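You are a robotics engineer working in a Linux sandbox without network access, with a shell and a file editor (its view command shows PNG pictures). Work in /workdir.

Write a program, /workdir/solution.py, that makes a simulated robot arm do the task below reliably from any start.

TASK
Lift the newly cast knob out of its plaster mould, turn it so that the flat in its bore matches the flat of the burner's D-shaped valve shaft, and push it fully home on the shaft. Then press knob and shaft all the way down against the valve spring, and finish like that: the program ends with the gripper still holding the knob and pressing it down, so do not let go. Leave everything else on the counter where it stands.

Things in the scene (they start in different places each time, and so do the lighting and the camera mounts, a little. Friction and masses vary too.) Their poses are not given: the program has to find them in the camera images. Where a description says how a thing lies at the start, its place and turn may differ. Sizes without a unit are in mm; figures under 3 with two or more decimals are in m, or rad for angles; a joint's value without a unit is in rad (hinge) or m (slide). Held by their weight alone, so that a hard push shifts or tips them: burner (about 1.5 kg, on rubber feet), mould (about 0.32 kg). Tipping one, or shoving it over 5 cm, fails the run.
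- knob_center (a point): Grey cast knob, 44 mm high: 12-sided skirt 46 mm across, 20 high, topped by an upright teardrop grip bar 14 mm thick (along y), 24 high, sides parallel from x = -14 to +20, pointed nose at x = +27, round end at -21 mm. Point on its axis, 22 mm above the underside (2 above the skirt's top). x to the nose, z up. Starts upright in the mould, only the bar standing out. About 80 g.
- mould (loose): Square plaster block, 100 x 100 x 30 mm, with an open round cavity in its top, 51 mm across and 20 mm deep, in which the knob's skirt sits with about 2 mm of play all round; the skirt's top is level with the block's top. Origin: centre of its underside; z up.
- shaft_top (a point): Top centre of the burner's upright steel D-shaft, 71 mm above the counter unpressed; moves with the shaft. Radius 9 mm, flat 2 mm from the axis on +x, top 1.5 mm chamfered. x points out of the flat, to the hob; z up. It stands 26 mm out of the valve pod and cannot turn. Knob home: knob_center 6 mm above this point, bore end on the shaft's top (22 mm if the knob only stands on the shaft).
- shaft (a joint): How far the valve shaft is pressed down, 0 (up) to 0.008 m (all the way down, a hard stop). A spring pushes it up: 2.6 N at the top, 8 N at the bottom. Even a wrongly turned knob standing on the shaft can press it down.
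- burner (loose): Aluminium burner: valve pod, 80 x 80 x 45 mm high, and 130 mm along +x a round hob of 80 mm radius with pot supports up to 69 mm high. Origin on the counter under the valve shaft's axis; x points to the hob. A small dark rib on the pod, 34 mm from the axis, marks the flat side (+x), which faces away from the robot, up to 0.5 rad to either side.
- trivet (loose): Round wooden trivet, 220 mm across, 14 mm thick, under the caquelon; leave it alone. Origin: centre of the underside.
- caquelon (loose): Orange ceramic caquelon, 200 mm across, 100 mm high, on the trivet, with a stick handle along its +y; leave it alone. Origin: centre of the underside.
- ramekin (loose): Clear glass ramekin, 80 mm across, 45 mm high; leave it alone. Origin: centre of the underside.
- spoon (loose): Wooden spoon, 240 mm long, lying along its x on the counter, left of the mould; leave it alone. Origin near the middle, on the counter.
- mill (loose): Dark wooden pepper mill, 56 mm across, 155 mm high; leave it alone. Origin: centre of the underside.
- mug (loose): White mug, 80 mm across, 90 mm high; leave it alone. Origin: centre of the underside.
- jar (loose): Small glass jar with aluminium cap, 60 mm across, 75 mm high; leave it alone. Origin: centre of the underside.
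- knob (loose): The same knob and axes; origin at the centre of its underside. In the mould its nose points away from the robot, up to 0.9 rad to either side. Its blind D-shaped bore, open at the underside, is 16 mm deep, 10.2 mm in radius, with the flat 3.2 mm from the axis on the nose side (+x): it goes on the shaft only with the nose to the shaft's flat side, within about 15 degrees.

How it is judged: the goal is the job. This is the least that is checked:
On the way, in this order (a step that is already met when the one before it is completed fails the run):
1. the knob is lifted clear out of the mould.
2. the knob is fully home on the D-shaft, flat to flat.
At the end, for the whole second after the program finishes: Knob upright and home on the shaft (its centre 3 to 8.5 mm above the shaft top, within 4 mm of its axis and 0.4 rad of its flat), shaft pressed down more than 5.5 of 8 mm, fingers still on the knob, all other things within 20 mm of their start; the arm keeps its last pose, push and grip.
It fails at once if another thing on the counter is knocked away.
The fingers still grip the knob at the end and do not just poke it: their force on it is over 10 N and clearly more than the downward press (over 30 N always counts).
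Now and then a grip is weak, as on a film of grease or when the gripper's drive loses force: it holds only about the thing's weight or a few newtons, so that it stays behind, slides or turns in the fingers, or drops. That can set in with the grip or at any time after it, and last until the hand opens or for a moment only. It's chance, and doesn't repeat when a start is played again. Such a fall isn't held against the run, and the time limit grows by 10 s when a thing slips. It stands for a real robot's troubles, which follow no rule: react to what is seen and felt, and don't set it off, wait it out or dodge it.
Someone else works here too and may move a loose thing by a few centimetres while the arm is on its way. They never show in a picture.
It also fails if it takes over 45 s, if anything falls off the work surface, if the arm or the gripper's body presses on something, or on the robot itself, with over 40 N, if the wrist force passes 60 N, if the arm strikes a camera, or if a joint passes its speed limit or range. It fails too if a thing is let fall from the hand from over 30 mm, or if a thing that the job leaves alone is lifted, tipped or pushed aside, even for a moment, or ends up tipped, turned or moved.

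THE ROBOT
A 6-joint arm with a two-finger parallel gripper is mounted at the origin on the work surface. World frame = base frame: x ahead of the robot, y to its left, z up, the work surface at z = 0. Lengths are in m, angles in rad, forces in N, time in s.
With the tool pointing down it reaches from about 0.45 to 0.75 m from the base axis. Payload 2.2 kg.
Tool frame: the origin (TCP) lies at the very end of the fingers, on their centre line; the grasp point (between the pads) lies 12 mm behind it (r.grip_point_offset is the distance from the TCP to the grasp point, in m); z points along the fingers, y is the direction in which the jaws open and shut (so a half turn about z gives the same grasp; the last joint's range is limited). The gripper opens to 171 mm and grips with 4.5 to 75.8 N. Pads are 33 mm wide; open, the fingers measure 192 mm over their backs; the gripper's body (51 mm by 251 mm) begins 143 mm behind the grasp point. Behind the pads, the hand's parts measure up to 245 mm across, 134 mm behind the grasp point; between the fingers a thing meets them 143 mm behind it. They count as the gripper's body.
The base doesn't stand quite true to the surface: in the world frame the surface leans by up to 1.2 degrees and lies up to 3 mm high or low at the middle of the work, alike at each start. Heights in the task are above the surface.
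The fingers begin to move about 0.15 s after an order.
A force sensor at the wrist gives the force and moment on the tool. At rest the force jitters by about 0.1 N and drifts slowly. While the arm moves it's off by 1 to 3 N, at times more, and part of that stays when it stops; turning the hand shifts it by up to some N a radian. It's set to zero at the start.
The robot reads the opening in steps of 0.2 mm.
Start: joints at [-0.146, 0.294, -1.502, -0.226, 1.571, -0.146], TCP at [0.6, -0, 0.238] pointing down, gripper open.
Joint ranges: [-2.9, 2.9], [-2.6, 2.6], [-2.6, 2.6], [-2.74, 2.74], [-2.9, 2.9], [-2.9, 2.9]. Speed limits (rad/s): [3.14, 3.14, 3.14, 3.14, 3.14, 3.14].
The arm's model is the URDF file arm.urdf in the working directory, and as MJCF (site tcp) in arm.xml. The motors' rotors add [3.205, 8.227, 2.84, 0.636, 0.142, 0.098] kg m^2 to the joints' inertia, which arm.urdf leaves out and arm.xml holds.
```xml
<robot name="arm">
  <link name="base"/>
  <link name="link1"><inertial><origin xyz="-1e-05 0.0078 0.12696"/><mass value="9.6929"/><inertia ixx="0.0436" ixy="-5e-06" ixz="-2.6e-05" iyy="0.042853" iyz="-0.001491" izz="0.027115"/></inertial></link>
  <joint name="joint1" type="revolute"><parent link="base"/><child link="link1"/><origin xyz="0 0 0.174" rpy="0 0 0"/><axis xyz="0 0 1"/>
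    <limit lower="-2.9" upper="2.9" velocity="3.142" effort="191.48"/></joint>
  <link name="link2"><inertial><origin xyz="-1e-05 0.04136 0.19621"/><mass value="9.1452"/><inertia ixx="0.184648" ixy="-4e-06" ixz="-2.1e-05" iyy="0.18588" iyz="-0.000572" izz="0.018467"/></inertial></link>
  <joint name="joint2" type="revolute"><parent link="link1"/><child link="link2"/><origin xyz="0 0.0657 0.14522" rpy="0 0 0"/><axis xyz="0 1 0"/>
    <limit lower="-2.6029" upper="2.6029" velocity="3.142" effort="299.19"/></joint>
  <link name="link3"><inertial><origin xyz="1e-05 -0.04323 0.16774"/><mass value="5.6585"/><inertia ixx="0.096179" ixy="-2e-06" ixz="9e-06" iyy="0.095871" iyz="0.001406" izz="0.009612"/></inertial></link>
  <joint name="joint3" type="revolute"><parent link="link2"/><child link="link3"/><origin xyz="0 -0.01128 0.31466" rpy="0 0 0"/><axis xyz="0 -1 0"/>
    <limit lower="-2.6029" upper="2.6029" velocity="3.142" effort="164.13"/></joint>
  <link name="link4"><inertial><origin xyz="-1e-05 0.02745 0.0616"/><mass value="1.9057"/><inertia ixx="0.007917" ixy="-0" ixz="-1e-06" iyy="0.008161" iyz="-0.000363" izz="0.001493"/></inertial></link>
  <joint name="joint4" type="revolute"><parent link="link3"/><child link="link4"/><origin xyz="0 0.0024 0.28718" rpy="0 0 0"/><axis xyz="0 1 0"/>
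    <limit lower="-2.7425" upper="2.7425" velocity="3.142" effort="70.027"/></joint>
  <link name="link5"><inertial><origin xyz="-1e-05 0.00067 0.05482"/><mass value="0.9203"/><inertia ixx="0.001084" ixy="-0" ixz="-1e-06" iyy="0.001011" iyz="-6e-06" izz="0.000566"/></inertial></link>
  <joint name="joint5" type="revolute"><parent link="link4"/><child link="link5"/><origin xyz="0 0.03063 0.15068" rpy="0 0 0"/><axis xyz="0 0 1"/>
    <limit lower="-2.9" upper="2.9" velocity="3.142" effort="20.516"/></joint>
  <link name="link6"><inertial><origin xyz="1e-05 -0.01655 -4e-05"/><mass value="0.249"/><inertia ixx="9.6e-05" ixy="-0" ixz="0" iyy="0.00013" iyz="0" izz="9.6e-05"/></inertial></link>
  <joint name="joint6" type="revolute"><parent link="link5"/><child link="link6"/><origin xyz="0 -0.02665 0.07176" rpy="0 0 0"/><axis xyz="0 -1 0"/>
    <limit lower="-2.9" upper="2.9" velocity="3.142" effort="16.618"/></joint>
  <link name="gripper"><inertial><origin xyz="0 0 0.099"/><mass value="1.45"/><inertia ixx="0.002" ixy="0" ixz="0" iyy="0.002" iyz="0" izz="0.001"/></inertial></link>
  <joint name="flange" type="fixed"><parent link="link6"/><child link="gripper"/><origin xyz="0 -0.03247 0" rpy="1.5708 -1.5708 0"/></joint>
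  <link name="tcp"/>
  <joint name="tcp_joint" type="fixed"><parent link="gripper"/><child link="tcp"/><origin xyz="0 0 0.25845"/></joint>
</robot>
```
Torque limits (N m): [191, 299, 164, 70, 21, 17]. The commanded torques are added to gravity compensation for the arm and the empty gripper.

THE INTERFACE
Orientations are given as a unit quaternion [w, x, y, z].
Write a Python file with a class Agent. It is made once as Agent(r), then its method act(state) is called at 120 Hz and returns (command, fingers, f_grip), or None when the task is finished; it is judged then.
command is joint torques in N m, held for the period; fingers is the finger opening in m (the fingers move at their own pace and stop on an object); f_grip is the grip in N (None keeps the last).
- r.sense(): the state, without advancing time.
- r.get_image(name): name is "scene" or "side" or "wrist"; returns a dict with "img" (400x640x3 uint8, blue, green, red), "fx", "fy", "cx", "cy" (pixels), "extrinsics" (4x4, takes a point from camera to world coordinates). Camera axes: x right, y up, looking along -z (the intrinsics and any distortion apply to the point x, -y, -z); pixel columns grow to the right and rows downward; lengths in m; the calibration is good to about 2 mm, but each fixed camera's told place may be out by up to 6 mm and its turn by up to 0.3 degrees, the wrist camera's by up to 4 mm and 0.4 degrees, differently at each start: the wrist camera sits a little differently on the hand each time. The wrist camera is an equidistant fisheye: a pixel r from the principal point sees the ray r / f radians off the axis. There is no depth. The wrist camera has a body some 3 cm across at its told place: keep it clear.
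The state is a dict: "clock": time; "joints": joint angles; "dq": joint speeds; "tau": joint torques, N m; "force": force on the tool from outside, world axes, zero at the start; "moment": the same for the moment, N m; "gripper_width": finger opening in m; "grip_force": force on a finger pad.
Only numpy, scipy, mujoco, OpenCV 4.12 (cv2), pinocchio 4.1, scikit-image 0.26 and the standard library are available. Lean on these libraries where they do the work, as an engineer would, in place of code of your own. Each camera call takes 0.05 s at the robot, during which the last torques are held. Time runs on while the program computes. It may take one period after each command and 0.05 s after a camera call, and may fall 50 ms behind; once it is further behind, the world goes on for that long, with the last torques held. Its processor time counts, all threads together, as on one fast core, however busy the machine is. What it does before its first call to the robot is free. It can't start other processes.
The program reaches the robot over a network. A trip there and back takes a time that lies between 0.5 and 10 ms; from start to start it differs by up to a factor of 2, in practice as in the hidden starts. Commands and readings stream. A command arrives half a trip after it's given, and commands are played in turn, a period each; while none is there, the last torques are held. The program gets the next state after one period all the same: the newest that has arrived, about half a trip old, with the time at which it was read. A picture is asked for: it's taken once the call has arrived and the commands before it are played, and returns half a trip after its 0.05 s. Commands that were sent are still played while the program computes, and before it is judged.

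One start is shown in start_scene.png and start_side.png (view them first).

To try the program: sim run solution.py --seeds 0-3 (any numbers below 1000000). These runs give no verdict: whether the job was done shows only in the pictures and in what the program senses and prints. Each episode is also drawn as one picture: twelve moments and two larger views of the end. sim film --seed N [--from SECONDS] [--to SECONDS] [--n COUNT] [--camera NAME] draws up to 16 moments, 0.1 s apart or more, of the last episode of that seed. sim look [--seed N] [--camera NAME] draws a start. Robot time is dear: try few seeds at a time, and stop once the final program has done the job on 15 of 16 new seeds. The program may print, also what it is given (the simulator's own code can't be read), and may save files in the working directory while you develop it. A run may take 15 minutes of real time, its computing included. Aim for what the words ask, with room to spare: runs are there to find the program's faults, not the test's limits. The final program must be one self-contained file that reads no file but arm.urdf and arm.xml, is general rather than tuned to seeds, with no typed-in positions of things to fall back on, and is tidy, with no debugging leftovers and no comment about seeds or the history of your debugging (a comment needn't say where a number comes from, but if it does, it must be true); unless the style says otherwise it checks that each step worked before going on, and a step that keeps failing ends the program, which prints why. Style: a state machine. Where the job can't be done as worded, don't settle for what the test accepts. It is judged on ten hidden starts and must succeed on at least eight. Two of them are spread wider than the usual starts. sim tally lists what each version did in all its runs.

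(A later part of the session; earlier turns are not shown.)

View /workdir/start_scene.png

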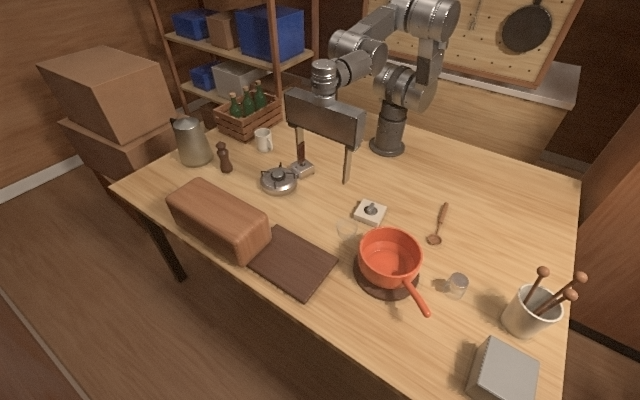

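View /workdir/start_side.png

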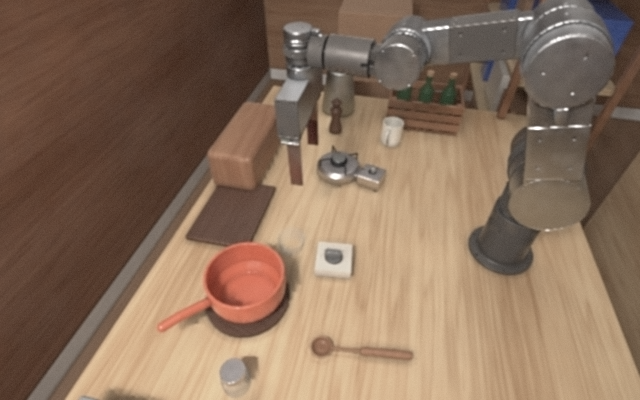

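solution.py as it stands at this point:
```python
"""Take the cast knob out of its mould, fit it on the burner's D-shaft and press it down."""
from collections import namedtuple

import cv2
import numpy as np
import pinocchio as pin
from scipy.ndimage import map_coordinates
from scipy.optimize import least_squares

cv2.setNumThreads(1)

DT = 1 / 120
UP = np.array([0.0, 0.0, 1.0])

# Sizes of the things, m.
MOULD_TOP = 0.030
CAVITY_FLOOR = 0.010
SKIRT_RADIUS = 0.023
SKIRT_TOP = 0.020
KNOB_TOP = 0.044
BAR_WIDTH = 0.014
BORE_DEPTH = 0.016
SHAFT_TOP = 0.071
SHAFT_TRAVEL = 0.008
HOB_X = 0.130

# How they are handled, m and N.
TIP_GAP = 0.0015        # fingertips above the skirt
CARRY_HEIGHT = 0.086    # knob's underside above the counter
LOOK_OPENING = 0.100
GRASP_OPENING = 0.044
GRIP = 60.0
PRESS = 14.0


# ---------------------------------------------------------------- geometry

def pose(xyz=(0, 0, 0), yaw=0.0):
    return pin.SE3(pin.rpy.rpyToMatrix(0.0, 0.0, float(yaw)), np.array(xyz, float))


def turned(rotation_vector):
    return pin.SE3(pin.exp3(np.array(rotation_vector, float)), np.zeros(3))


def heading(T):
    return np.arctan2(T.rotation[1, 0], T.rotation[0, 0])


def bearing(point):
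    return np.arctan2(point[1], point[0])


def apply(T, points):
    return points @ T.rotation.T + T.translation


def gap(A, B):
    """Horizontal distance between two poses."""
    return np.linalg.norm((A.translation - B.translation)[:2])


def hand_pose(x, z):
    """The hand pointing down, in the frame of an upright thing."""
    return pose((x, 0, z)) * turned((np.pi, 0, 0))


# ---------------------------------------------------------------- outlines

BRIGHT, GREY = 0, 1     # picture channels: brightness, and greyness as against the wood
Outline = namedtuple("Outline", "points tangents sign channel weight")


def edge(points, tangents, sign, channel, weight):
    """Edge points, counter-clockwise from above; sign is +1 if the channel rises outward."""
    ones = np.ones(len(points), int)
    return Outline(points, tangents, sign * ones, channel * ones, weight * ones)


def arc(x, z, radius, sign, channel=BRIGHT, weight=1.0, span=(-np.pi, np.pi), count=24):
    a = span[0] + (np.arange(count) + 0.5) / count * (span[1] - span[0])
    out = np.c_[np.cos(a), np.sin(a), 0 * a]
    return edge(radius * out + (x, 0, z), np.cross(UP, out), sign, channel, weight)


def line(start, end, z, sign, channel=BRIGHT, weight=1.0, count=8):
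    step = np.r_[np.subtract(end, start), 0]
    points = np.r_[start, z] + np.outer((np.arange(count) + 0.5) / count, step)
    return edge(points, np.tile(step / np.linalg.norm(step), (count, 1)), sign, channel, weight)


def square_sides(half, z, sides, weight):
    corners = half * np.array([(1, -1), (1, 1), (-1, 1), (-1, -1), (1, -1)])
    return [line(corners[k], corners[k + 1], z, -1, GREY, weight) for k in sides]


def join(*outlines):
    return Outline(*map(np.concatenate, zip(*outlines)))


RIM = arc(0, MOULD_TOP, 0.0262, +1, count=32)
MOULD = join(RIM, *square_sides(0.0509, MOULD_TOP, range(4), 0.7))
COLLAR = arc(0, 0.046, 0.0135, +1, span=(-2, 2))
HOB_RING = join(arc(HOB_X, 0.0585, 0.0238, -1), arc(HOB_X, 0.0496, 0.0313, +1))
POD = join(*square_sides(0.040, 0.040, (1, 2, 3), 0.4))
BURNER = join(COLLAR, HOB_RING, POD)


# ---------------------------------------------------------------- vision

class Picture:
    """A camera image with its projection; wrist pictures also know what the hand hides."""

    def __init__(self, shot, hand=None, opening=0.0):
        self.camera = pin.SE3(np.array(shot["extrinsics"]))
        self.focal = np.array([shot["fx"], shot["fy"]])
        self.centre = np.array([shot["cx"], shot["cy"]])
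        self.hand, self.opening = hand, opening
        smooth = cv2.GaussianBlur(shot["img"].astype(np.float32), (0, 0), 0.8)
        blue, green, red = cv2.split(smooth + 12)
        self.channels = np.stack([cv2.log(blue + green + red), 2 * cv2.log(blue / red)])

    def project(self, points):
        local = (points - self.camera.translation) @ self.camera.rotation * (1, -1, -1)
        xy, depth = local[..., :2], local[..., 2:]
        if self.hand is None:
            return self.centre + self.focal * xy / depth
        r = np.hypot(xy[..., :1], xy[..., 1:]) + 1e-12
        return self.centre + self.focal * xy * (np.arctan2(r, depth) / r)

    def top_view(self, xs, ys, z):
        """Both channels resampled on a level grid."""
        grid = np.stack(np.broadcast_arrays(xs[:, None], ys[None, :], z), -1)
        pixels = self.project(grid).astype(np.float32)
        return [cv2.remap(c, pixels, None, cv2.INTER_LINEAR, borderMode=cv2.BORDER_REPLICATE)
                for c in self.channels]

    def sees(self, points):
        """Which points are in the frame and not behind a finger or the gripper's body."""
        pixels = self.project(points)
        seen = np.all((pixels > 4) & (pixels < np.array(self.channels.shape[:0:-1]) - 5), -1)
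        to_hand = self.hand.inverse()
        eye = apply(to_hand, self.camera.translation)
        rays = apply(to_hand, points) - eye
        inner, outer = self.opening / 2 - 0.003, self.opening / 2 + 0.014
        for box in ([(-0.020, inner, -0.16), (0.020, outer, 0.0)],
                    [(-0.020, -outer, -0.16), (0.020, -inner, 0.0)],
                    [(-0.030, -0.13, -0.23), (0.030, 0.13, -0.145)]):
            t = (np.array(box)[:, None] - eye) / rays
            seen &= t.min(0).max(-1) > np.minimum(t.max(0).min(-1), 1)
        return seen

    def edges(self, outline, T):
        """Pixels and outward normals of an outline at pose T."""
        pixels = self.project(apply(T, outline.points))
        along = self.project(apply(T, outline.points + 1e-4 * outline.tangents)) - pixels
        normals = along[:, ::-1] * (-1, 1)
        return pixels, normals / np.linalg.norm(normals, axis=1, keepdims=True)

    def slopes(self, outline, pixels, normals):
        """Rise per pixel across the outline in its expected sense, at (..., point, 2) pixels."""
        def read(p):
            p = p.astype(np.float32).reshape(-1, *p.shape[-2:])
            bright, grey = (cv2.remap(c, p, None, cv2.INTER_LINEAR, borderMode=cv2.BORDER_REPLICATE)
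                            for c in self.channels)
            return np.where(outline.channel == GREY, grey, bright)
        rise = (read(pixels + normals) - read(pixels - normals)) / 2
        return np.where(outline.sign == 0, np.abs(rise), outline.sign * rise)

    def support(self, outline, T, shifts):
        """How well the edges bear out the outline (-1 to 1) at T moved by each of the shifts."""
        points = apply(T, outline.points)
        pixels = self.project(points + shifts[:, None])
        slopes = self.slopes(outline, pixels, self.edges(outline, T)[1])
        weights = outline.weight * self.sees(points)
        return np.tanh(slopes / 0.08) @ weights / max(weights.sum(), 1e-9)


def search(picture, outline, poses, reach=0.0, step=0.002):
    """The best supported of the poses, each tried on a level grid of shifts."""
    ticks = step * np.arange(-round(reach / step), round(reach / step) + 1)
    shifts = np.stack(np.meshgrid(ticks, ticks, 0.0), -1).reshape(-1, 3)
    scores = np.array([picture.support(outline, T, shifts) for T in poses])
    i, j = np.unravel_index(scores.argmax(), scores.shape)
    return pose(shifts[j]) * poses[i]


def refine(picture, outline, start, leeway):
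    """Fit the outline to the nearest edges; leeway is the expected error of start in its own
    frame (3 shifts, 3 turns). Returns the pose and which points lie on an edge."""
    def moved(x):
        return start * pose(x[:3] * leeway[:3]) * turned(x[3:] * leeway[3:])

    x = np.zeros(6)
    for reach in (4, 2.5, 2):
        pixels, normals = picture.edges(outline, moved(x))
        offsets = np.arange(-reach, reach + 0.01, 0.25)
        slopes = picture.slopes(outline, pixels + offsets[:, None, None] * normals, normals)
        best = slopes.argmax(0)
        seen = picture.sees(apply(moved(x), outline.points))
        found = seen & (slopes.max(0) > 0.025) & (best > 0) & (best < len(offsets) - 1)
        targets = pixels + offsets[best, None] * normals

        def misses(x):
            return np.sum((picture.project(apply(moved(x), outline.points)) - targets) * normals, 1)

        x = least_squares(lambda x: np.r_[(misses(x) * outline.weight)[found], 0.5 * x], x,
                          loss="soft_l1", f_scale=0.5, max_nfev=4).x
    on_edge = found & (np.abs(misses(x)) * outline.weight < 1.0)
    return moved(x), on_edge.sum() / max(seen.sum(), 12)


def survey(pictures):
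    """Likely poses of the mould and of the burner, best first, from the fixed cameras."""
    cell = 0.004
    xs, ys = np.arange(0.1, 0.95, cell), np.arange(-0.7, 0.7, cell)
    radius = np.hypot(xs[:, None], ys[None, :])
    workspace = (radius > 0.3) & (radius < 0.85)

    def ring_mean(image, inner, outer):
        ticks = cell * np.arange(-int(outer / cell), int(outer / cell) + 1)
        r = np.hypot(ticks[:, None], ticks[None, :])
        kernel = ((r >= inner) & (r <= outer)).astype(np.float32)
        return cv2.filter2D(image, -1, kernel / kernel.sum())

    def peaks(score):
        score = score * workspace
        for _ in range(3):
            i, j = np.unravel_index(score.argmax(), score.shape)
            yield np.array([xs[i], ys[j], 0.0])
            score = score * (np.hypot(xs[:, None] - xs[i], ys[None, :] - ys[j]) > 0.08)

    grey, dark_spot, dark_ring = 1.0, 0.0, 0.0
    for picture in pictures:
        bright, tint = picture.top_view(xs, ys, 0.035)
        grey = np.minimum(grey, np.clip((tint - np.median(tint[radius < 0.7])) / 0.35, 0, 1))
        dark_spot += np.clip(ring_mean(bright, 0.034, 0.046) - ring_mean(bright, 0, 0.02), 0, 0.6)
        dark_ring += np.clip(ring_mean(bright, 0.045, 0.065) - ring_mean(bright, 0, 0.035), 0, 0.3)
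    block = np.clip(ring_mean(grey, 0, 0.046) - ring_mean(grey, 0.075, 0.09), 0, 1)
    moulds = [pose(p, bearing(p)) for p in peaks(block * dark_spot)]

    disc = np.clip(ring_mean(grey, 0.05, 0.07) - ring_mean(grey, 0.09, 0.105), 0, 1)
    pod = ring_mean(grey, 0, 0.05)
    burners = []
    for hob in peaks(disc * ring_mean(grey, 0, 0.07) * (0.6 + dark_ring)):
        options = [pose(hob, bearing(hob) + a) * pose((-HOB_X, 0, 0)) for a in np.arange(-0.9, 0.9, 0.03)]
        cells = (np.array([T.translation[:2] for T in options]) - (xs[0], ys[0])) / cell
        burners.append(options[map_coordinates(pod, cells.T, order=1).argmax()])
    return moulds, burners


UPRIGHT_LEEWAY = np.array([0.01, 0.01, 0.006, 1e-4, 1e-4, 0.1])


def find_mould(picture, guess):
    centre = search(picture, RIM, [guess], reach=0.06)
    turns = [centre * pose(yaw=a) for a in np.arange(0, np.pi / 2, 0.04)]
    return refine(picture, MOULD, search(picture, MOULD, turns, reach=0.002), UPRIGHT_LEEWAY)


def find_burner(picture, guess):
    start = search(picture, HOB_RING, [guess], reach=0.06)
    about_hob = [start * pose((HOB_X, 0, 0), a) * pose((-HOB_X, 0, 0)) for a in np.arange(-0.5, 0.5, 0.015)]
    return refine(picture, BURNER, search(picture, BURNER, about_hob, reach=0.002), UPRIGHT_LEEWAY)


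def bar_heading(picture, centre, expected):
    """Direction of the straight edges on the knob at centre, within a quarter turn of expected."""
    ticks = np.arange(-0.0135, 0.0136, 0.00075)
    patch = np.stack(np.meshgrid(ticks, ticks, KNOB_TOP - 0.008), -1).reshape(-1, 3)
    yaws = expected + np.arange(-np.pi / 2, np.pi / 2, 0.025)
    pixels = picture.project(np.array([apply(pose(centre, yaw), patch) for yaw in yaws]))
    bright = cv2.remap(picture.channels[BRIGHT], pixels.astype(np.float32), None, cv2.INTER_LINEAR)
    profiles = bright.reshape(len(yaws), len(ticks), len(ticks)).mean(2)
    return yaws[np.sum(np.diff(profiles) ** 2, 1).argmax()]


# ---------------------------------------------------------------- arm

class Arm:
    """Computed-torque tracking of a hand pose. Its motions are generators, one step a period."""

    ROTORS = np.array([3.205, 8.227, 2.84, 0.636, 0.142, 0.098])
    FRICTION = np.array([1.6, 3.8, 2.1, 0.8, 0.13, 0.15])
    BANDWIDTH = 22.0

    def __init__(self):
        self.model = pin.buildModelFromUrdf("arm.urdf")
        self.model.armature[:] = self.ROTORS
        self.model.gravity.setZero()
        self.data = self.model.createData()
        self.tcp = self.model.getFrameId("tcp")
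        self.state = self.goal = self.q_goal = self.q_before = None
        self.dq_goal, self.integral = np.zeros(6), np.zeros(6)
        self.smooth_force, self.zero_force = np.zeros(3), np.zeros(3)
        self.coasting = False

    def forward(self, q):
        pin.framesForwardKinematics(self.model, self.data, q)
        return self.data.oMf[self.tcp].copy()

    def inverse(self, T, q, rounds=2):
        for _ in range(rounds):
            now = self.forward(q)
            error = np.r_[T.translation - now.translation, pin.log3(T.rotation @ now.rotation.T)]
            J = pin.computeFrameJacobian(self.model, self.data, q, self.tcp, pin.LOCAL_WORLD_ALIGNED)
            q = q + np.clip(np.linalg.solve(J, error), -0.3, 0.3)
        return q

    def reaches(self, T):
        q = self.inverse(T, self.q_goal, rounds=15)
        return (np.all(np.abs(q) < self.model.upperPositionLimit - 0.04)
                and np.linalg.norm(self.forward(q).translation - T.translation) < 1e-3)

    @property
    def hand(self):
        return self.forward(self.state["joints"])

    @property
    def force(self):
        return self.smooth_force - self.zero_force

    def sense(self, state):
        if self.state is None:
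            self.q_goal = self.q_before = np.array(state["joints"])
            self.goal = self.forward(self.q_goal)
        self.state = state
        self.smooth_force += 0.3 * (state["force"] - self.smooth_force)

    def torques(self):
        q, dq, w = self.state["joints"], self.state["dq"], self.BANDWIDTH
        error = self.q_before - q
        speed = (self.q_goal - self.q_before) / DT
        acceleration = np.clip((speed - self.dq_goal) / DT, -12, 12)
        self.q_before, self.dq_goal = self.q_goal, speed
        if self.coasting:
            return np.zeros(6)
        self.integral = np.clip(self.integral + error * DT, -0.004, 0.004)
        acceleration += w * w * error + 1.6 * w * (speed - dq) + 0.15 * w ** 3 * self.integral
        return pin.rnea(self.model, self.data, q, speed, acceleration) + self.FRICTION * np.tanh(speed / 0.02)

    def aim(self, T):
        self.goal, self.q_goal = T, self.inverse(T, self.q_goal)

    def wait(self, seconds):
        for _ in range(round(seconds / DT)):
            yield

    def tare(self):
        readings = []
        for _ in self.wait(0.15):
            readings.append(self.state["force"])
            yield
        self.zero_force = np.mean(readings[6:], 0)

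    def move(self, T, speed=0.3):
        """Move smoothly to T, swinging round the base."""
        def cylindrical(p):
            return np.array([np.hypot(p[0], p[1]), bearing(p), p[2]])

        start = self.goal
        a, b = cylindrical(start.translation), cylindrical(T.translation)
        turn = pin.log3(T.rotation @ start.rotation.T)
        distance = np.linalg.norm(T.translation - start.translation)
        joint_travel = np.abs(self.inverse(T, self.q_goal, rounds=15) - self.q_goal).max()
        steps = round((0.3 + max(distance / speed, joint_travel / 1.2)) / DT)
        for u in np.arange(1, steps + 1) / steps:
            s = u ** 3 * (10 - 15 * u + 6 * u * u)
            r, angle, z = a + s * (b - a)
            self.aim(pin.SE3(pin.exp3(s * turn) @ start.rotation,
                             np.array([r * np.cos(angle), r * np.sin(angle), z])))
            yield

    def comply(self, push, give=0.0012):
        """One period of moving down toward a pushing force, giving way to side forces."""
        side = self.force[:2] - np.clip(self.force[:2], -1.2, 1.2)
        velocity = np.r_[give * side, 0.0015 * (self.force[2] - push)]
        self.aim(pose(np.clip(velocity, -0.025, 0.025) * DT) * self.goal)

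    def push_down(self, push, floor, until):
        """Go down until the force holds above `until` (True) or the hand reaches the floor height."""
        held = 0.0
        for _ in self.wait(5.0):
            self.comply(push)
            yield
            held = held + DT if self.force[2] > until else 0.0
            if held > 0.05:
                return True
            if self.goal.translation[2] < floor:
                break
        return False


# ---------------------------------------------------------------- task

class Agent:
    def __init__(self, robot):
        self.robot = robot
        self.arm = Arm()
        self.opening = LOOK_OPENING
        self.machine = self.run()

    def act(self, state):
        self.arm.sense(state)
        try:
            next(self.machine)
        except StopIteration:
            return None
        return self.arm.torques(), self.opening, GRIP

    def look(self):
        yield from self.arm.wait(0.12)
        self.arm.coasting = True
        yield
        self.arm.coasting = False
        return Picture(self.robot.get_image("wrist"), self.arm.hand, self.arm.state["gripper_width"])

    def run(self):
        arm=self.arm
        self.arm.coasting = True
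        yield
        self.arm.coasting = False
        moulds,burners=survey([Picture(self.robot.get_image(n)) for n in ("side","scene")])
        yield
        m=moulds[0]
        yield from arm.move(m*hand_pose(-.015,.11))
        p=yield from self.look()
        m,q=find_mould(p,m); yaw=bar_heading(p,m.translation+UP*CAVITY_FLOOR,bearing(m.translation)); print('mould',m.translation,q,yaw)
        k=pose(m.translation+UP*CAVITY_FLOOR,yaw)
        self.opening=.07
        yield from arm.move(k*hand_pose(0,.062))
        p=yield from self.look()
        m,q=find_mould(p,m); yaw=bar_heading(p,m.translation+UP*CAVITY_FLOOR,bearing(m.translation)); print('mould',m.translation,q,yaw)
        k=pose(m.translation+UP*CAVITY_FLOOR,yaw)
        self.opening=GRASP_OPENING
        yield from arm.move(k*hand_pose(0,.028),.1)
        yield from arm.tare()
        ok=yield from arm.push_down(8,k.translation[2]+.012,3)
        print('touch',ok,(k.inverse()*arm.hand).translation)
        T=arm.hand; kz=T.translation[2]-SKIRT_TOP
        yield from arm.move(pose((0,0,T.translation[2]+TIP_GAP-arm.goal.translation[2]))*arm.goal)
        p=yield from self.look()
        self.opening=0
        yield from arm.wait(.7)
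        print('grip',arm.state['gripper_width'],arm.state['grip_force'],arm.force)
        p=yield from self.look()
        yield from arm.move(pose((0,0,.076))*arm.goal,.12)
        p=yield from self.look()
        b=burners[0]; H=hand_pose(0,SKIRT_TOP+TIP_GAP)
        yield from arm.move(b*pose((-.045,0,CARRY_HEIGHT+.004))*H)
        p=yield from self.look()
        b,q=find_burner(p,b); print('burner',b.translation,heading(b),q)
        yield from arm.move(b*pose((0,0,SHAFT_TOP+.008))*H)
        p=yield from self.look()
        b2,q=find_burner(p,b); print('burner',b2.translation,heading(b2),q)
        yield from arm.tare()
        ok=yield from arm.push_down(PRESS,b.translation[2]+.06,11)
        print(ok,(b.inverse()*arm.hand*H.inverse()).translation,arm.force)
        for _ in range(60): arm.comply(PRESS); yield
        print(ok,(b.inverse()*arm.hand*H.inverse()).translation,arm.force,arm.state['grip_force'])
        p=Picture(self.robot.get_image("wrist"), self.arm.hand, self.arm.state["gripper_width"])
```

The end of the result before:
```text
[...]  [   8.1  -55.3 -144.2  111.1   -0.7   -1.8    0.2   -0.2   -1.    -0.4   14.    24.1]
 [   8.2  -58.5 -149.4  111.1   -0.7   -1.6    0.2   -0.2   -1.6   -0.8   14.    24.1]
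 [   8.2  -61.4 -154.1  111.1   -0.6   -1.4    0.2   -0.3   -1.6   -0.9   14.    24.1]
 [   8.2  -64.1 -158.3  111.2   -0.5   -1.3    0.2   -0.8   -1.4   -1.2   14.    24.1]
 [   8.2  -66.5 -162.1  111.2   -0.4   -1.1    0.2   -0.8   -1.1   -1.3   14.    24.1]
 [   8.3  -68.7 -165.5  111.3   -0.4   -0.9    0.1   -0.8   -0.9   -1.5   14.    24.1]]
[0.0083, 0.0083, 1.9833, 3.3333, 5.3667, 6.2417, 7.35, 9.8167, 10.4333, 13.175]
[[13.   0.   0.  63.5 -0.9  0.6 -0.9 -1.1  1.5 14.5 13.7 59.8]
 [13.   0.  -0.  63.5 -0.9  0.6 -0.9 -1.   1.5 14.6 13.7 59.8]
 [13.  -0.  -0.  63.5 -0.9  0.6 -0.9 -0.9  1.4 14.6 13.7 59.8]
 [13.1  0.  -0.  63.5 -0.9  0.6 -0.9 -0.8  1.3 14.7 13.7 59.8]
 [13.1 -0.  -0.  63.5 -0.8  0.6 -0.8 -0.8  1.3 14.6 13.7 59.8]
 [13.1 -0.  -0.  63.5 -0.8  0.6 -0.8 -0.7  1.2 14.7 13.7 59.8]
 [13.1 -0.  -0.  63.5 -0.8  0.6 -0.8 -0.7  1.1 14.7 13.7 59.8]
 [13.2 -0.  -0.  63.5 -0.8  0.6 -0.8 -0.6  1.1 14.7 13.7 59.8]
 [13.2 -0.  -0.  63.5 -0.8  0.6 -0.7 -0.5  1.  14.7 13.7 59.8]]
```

```bash
cd /workdir; python3 - <<'E'
s=open('solution.py').read()
s=s.replace('''BRIGHT, GREY = 0, 1     # picture channels: brightness, and greyness as against the wood
''','''# Picture channels: brightness, greyness as against the wood, and how dark and grey like the knob.
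BRIGHT, GREY, DARK_GREY = range(3)
''')
s=s.replace('''        self.channels = np.stack([cv2.log(blue + green + red), 2 * cv2.log(blue / red)])
''','''        bright, grey = cv2.log(blue + green + red), 2 * cv2.log(blue / red)
        self.channels = np.stack([bright, grey, grey - bright])
''')
s=s.replace('''            bright, grey = (cv2.remap(c, p, None, cv2.INTER_LINEAR, borderMode=cv2.BORDER_REPLICATE)
                            for c in self.channels)
            return np.where(outline.channel == GREY, grey, bright)
        rise = (read(pixels + normals) - read(pixels - normals)) / 2
        return np.where(outline.sign == 0, np.abs(rise), outline.sign * rise)
''','''            return np.choose(outline.channel, self.sample(p))
        return outline.sign * (read(pixels + normals) - read(pixels - normals)) / 2
''')
s=s.replace('''            p = p.astype(np.float32).reshape(-1, *p.shape[-2:])
''','')
a=s.index('    def top_view'); b=s.index('    def sees')
s=s[:a]+'''    def sample(self, pixels):
        """All channels at a 2-D array of pixels."""
        return [cv2.remap(c, pixels.astype(np.float32), None, cv2.INTER_LINEAR,
                          borderMode=cv2.BORDER_REPLICATE) for c in self.channels]

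    def top_view(self, xs, ys, z):
        """All channels on a level grid."""
        return self.sample(self.project(np.stack(np.broadcast_arrays(xs[:, None], ys[None, :], z), -1)))

'''+s[b:]
a=s.index('        inner, outer = self.opening'); b=s.index('            t = (np.array(box)')
s=s[:a]+'''        for box in self.hiding:
'''+s[b:]
s=s.replace('''hand=None, opening=0.0):''','''hand=None, hiding=()):''').replace("self.hand, self.opening = hand, opening","self.hand, self.hiding = hand, hiding")
s=s.replace('''class Picture:''','''def hand_boxes(opening):
    """Corners of boxes round the fingers, the gripper's body and a held knob, in the tool frame."""
    inner, outer = opening / 2 - 0.003, opening / 2 + 0.014
    boxes = [[(-0.020, inner, -0.16), (0.020, outer, 0.0)],
             [(-0.020, -outer, -0.16), (0.020, -inner, 0.0)],
             [(-0.030, -0.13, -0.23), (0.030, 0.13, -0.145)]]
    if opening < 1.5 * BAR_WIDTH:
        boxes.append([(-0.027, -0.027, -0.024), (0.027, 0.027, 0.023)])
    return boxes


class Picture:''')
a=s.index('def refine'); b=s.index('def survey')
s=s[:a]+'''def refine(pictures, outline, start, leeway):
    """Fit the outline to the nearest edges; leeway is the expected error of start in its own frame
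    (3 shifts, 3 turns). Returns the pose and the share of the visible outline that lies on an edge."""
    def moved(x):
        return start * pose(x[:3] * leeway[:3]) * turned(x[3:] * leeway[3:])

    def misses(x, matches):
        points = apply(moved(x), outline.points)
        return np.concatenate([(np.sum((picture.project(points) - m.pixels) * m.normals, 1)
                                * outline.weight)[m.found] for picture, m in zip(pictures, matches)])

    x = np.zeros(6)
    for reach in (4, 2.5, 2):
        matches = [picture.match(outline, moved(x), reach) for picture in pictures]
        x = least_squares(lambda x: np.r_[misses(x, matches), 0.5 * x], x,
                          loss="soft_l1", f_scale=0.5, max_nfev=8).x
    visible = sum(m.seen.sum() for m in matches)
    return moved(x), np.sum(np.abs(misses(x, matches)) < 1.0) / max(visible, 12)


'''+s[b:]
s=s.replace('''    def support(self''','''    def match(self, outline, T, reach):
        """For each point of the outline, the strongest edge within reach pixels across it."""
        pixels, normals = self.edges(outline, T)
        offsets = np.arange(-reach, reach + 0.01, 0.25)
        slopes = self.slopes(outline, pixels + offsets[:, None, None] * normals, normals)
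        best = slopes.argmax(0)
        seen = self.sees(apply(T, outline.points))
        found = seen & (slopes.max(0) > 0.025) & (best > 0) & (best < len(offsets) - 1)
        return Match(pixels + offsets[best, None] * normals, normals, seen, found)

    def support(self''')
s=s.replace('''channel weight")
''','''channel weight")
Match = namedtuple("Match", "pixels normals seen found")
''')
s=s.replace("refine(picture, MOULD","refine([picture], MOULD").replace("refine(picture, BURNER","refine([picture], BURNER").replace("bright, tint = ","bright, tint, _ = ")
s=s.replace("cv2.remap(picture.channels[BRIGHT], pixels.astype(np.float32), None, cv2.INTER_LINEAR)","picture.sample(pixels)[BRIGHT]")
open('solution.py','w').write(s)
E
cat > t.py <<'E'
from solution import *
import pickle,time
np.set_printoptions(precision=1,suppress=True,linewidth=170)
def pic(p,h=True): return Picture(p,pin.SE3(p['T']),hand_boxes(p['w']) if h else ())
def draw(p,o,T,box=(150,310,210,370),k=3):
    I=cv2.resize(p['img'],None,fx=k,fy=k,interpolation=cv2.INTER_CUBIC)
    for u in pic(p).project(apply(T,o.points)): cv2.circle(I,tuple(((u+.5)*k-.5).round().astype(int).tolist()),1,(0,255,0),-1)
    return I[box[0]*k:box[1]*k,box[2]*k:box[3]*k]
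if __name__=='__main__':
  HELD=join(arc(0,0,.023,-1,DARK_GREY,span=(-1.5,0.75),count=20),arc(0,.02,.023,-1,DARK_GREY,span=(-2.0,-1.55),count=4),arc(-.014,.044,.007,-1,DARK_GREY,span=(2.3,3.2),count=6))
  R=[]
  for n in ('30320','d2e18','82773','67870'):
    P,L=pickle.load(open(f'data/r_{n}.pk','rb')); H=hand_pose(0,.0215)
    zt=L[-1,3]-.0215-.047
    b=survey([Picture(p) for p in P[:2]])[1][0]
    t=time.time();b,q=find_burner(pic(P[7]),b);t=time.time()-t; b2,q2=find_burner(pic(P[8]),b); b3,q3=refine([pic(P[7]),pic(P[8])],BURNER,b,UPRIGHT_LEEWAY)
    K=pin.SE3(P[9]['T'])*H.inverse()*pose((0,0,-.047))
    print(n,t,[(K.inverse()*x).translation*1e3 for x in (b,b2,b3)],q,q2,q3)
    r=[]
    for k in (6,7,8):
        p=pic(P[k],False); K=p.hand*H.inverse()
        s=search(p,HELD,[K],.004,.001)
        a,q=refine([p],HELD,s,np.array([.005,.005,1e-5,1e-5,1e-5,1e-5])); c,q2=refine([p],HELD,s,np.array([.005,.005,.008,1e-5,.15,1e-5]))
        print('   ',(K.inverse()*a).translation*1e3,round(q,2),(K.inverse()*c).translation*1e3,pin.log3((K.inverse()*c).rotation)*100,round(q2,2))
        r.append(draw(P[k],HELD,a))
    R.append(np.vstack(r))
  cv2.imwrite('m.png',np.hstack(R))
E
python3 t.py
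```

View /workdir/m.png

```text
30320 0.06131601333618164 [array([-1.4,  0.2,  1.6]), array([-1. ,  0.4,  2.8]), array([-1.2,  0.2,  2.5])] 0.9428571428571428 0.9666666666666667 0.9230769230769231
    [-4.9  0.9 -0. ] 0.63 [ -8.7   0.6 -12.6] [ 0.  10.4  0. ] 0.7
    [ 0.7  0.4 -0. ] 0.47 [-0.7  0.5 -3.8] [0. 0. 0.] 0.47
    [-4.9  0.9 -0. ] 0.57 [-5.6  0.6 -1.4] [ 0.  16.5  0. ] 0.67
d2e18 0.0616302490234375 [array([-0.4,  1.9,  4. ]), array([-0.1,  3.4,  2.4]), array([-0.4,  1.9,  3.5])] 0.8481012658227848 0.85 0.8571428571428571
    [-5.1  4.4 -0. ] 0.57 [-3.7  3.7  8.2] [ 0.  26.8  0. ] 0.7
    [ 0.3  2.7 -0. ] 0.33 [ 1.7  2.7 -5.7] [ -0.  -14.3  -0. ] 0.5
    [ 0.   3.2 -0. ] 0.43 [ 0.2  3.2 -4.3] [-0. -8.  0.] 0.43
82773 0.057955026626586914 [array([-1.2, -0.1, -0.5]), array([-1.2,  1. ,  2.9]), array([-1.1, -0.1,  1.9])] 0.8840579710144928 0.9166666666666666 0.8682170542635659
    [-4.9  0.6 -0. ] 0.63 [-7.4  0.3 -8.9] [ 0.  13.7  0. ] 0.77
    [-1.  1. -0.] 0.43 [ -4.3   0.4 -15.4] [ 0.  -3.5  0. ] 0.7
    [-4.7  0.5  0. ] 0.6 [-2.2 -0.2 14.1] [-0.  37.7 -0. ] 0.67
67870 0.05618929862976074 [array([-0.7,  0.4,  4.5]), array([-0.8,  1.5,  5.1]), array([-0.7,  0.5,  4.4])] 0.9125 0.9 0.9071428571428571
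    [-4.   1.9 -0. ] 0.53 [-4.1  1.7  0.8] [-0.  16.2  0. ] 0.57
    [-0.5  2.   0. ] 0.43 [ -4.3   1.7 -15.4] [ 0.  -2.5  0. ] 0.53
    [-0.7  1.6 -0. ] 0.5 [ -4.8   1.4 -13.7] [0.  0.9 0. ] 0.57
```

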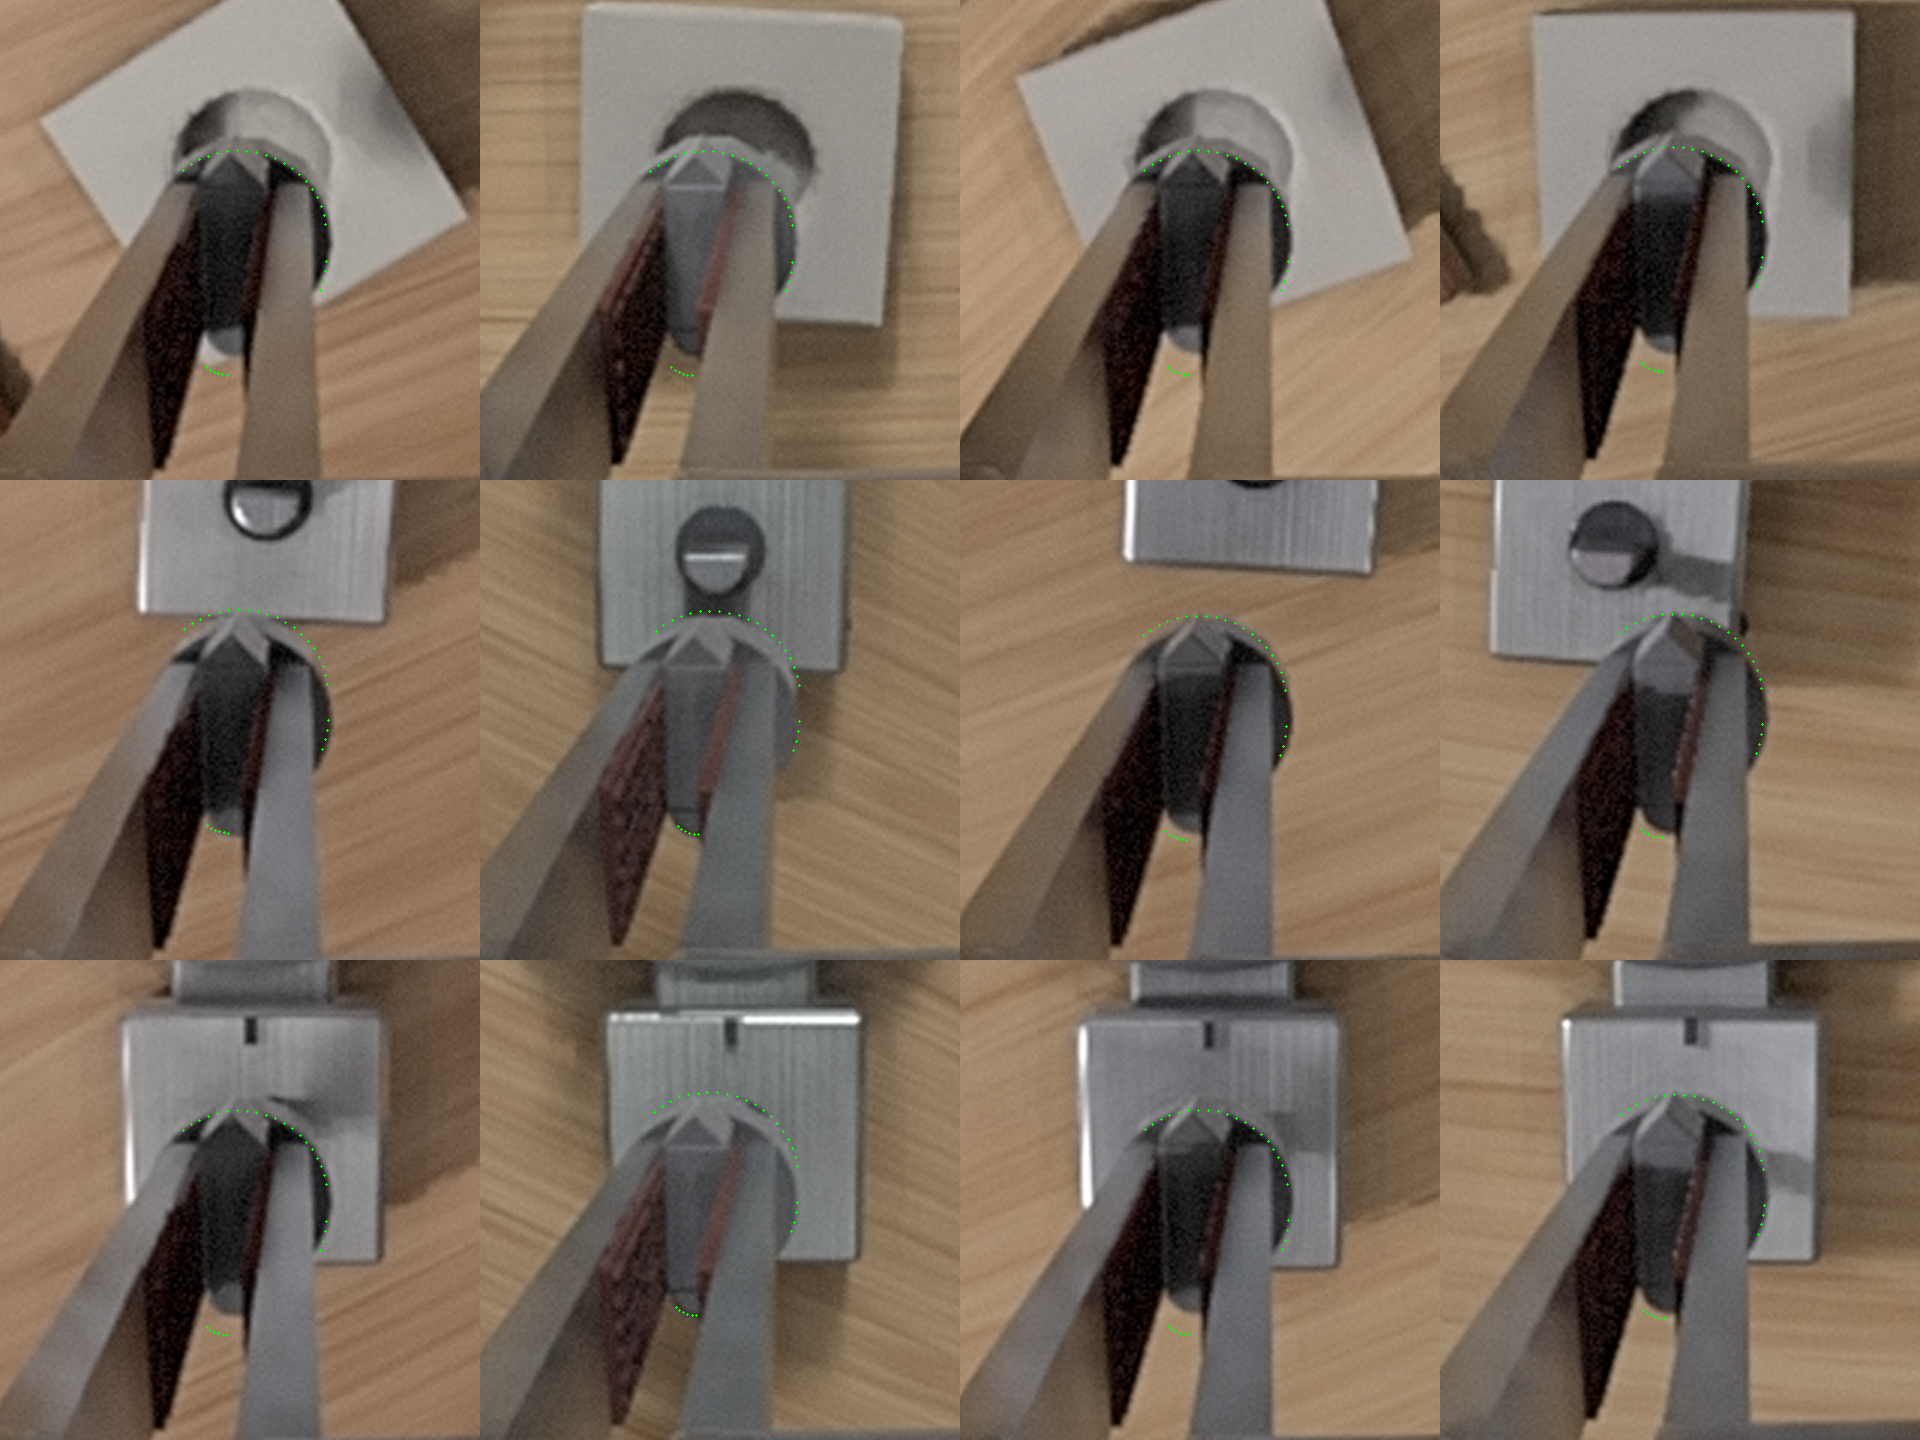

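```bash
cd /workdir; cat > t2.py <<'E'
from t import *
R=[]
for n,dy in (('30320',.0002),('82773',0),('67870',.0005),('d2e18',.0019)):
    P,L=pickle.load(open(f'data/r_{n}.pk','rb')); H=hand_pose(0,.0215)
    p=pic(P[7],False); K=p.hand*H.inverse()*pose((0,dy,0))
    for ch in (GREY,DARK_GREY):
      out=[]
      for o in (arc(0,0,.023,-1,ch,span=(-1.6,0.9),count=13),arc(0,.02,.023,-1,ch,span=(-2.2,-1.2),count=5),arc(-.014,.044,.007,-1,ch,span=(2.2,3.6),count=7)):
        m=p.match(o,K,4); u,nn=p.edges(o,K); out.append(np.sum((m.pixels-u)*nn,1)*.78)
      print(n,ch,*out)
    R.append(np.vstack([cv2.resize(P[7]['img'][185:280,255:335],None,fx=6,fy=6,interpolation=cv2.INTER_CUBIC),cv2.cvtColor(cv2.resize(np.clip((p.channels[1][185:280,255:335]+1.3)*160,0,255).astype('u1'),None,fx=6,fy=6),cv2.COLOR_GRAY2BGR)]))
cv2.imwrite('m.png',np.hstack(R))
E
python3 t2.py
```

View /workdir/m.png

```text
30320 1 [-2.5 -3.1 -3.1  0.  -0.8 -1.  -1.4  0.8  0.6 -2.3 -1.8 -1.4 -0.6] [-0.4 -1.4 -1.  -1.2 -1.4] [-2.1 -2.  -2.  -1.6 -1.4 -1.  -0.6]
30320 2 [-1.  -2.  -2.3 -3.1 -3.1  2.3  0.4 -0.8 -1.   0.4 -2.9 -3.1 -3.1] [ 0.6 -0.6 -0.2 -0.4 -0.2] [-1.8 -1.4 -1.2 -0.8 -0.6 -0.2  0. ]
82773 1 [-2.7 -2.9 -3.1 -1.6 -1.4 -1.2 -0.8 -0.8 -1.2 -0.6 -1.4 -2.1 -1. ] [-1.2 -1.6 -1.2 -1.4 -1.4] [-2.9 -2.9 -2.7 -2.3 -2.3 -1.8 -1.4]
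82773 2 [-1.2 -2.1 -2.3 -3.1 -3.1 -1.2 -0.8 -1.6 -1.2 -1.2 -2.9 -3.1 -3.1] [ 0.  -0.6 -0.4 -0.4 -0.4] [-2.1 -1.9 -1.9 -1.6 -1.  -1.  -0.6]
67870 1 [-2.9 -3.1 -3.1 -3.1  1.2  3.1  3.1  3.1  3.1  2.7  3.1 -2.5 -2.7] [-1.9 -1.9 -2.1 -1.6 -1.6] [-2.7 -2.7 -2.7 -2.3 -2.5 -2.3 -2.5]
67870 2 [-1.4 -2.3 -2.5 -2.7 -3.1 -1.2 -0.6 -0.8 -1.   0.2 -1.4 -2.3 -2.1] [-0.8 -1.2 -1.4 -0.8 -0.8] [-1.6 -1.4 -1.6 -1.6 -1.  -1.  -0.8]
d2e18 1 [-1.  -1.  -3.1 -3.1 -3.1 -2.7 -1.8  0.4  0.4  0.6  1.   2.  -2.3] [-1.  -1.2 -1.4 -0.8 -0.6] [-0.6 -0.6 -1.  -0.8 -0.8 -0.2  0. ]
d2e18 2 [-3.1 -3.1 -3.1 -3.1  3.1  0.   2.9 -3.1  1.4 -3.1  1.8 -2.9 -2.3] [-0.6 -1.2 -1.4 -0.8 -2.3] [ 0.4  0.4  0.6  0.2  0.6 -2.3 -3.1]
```

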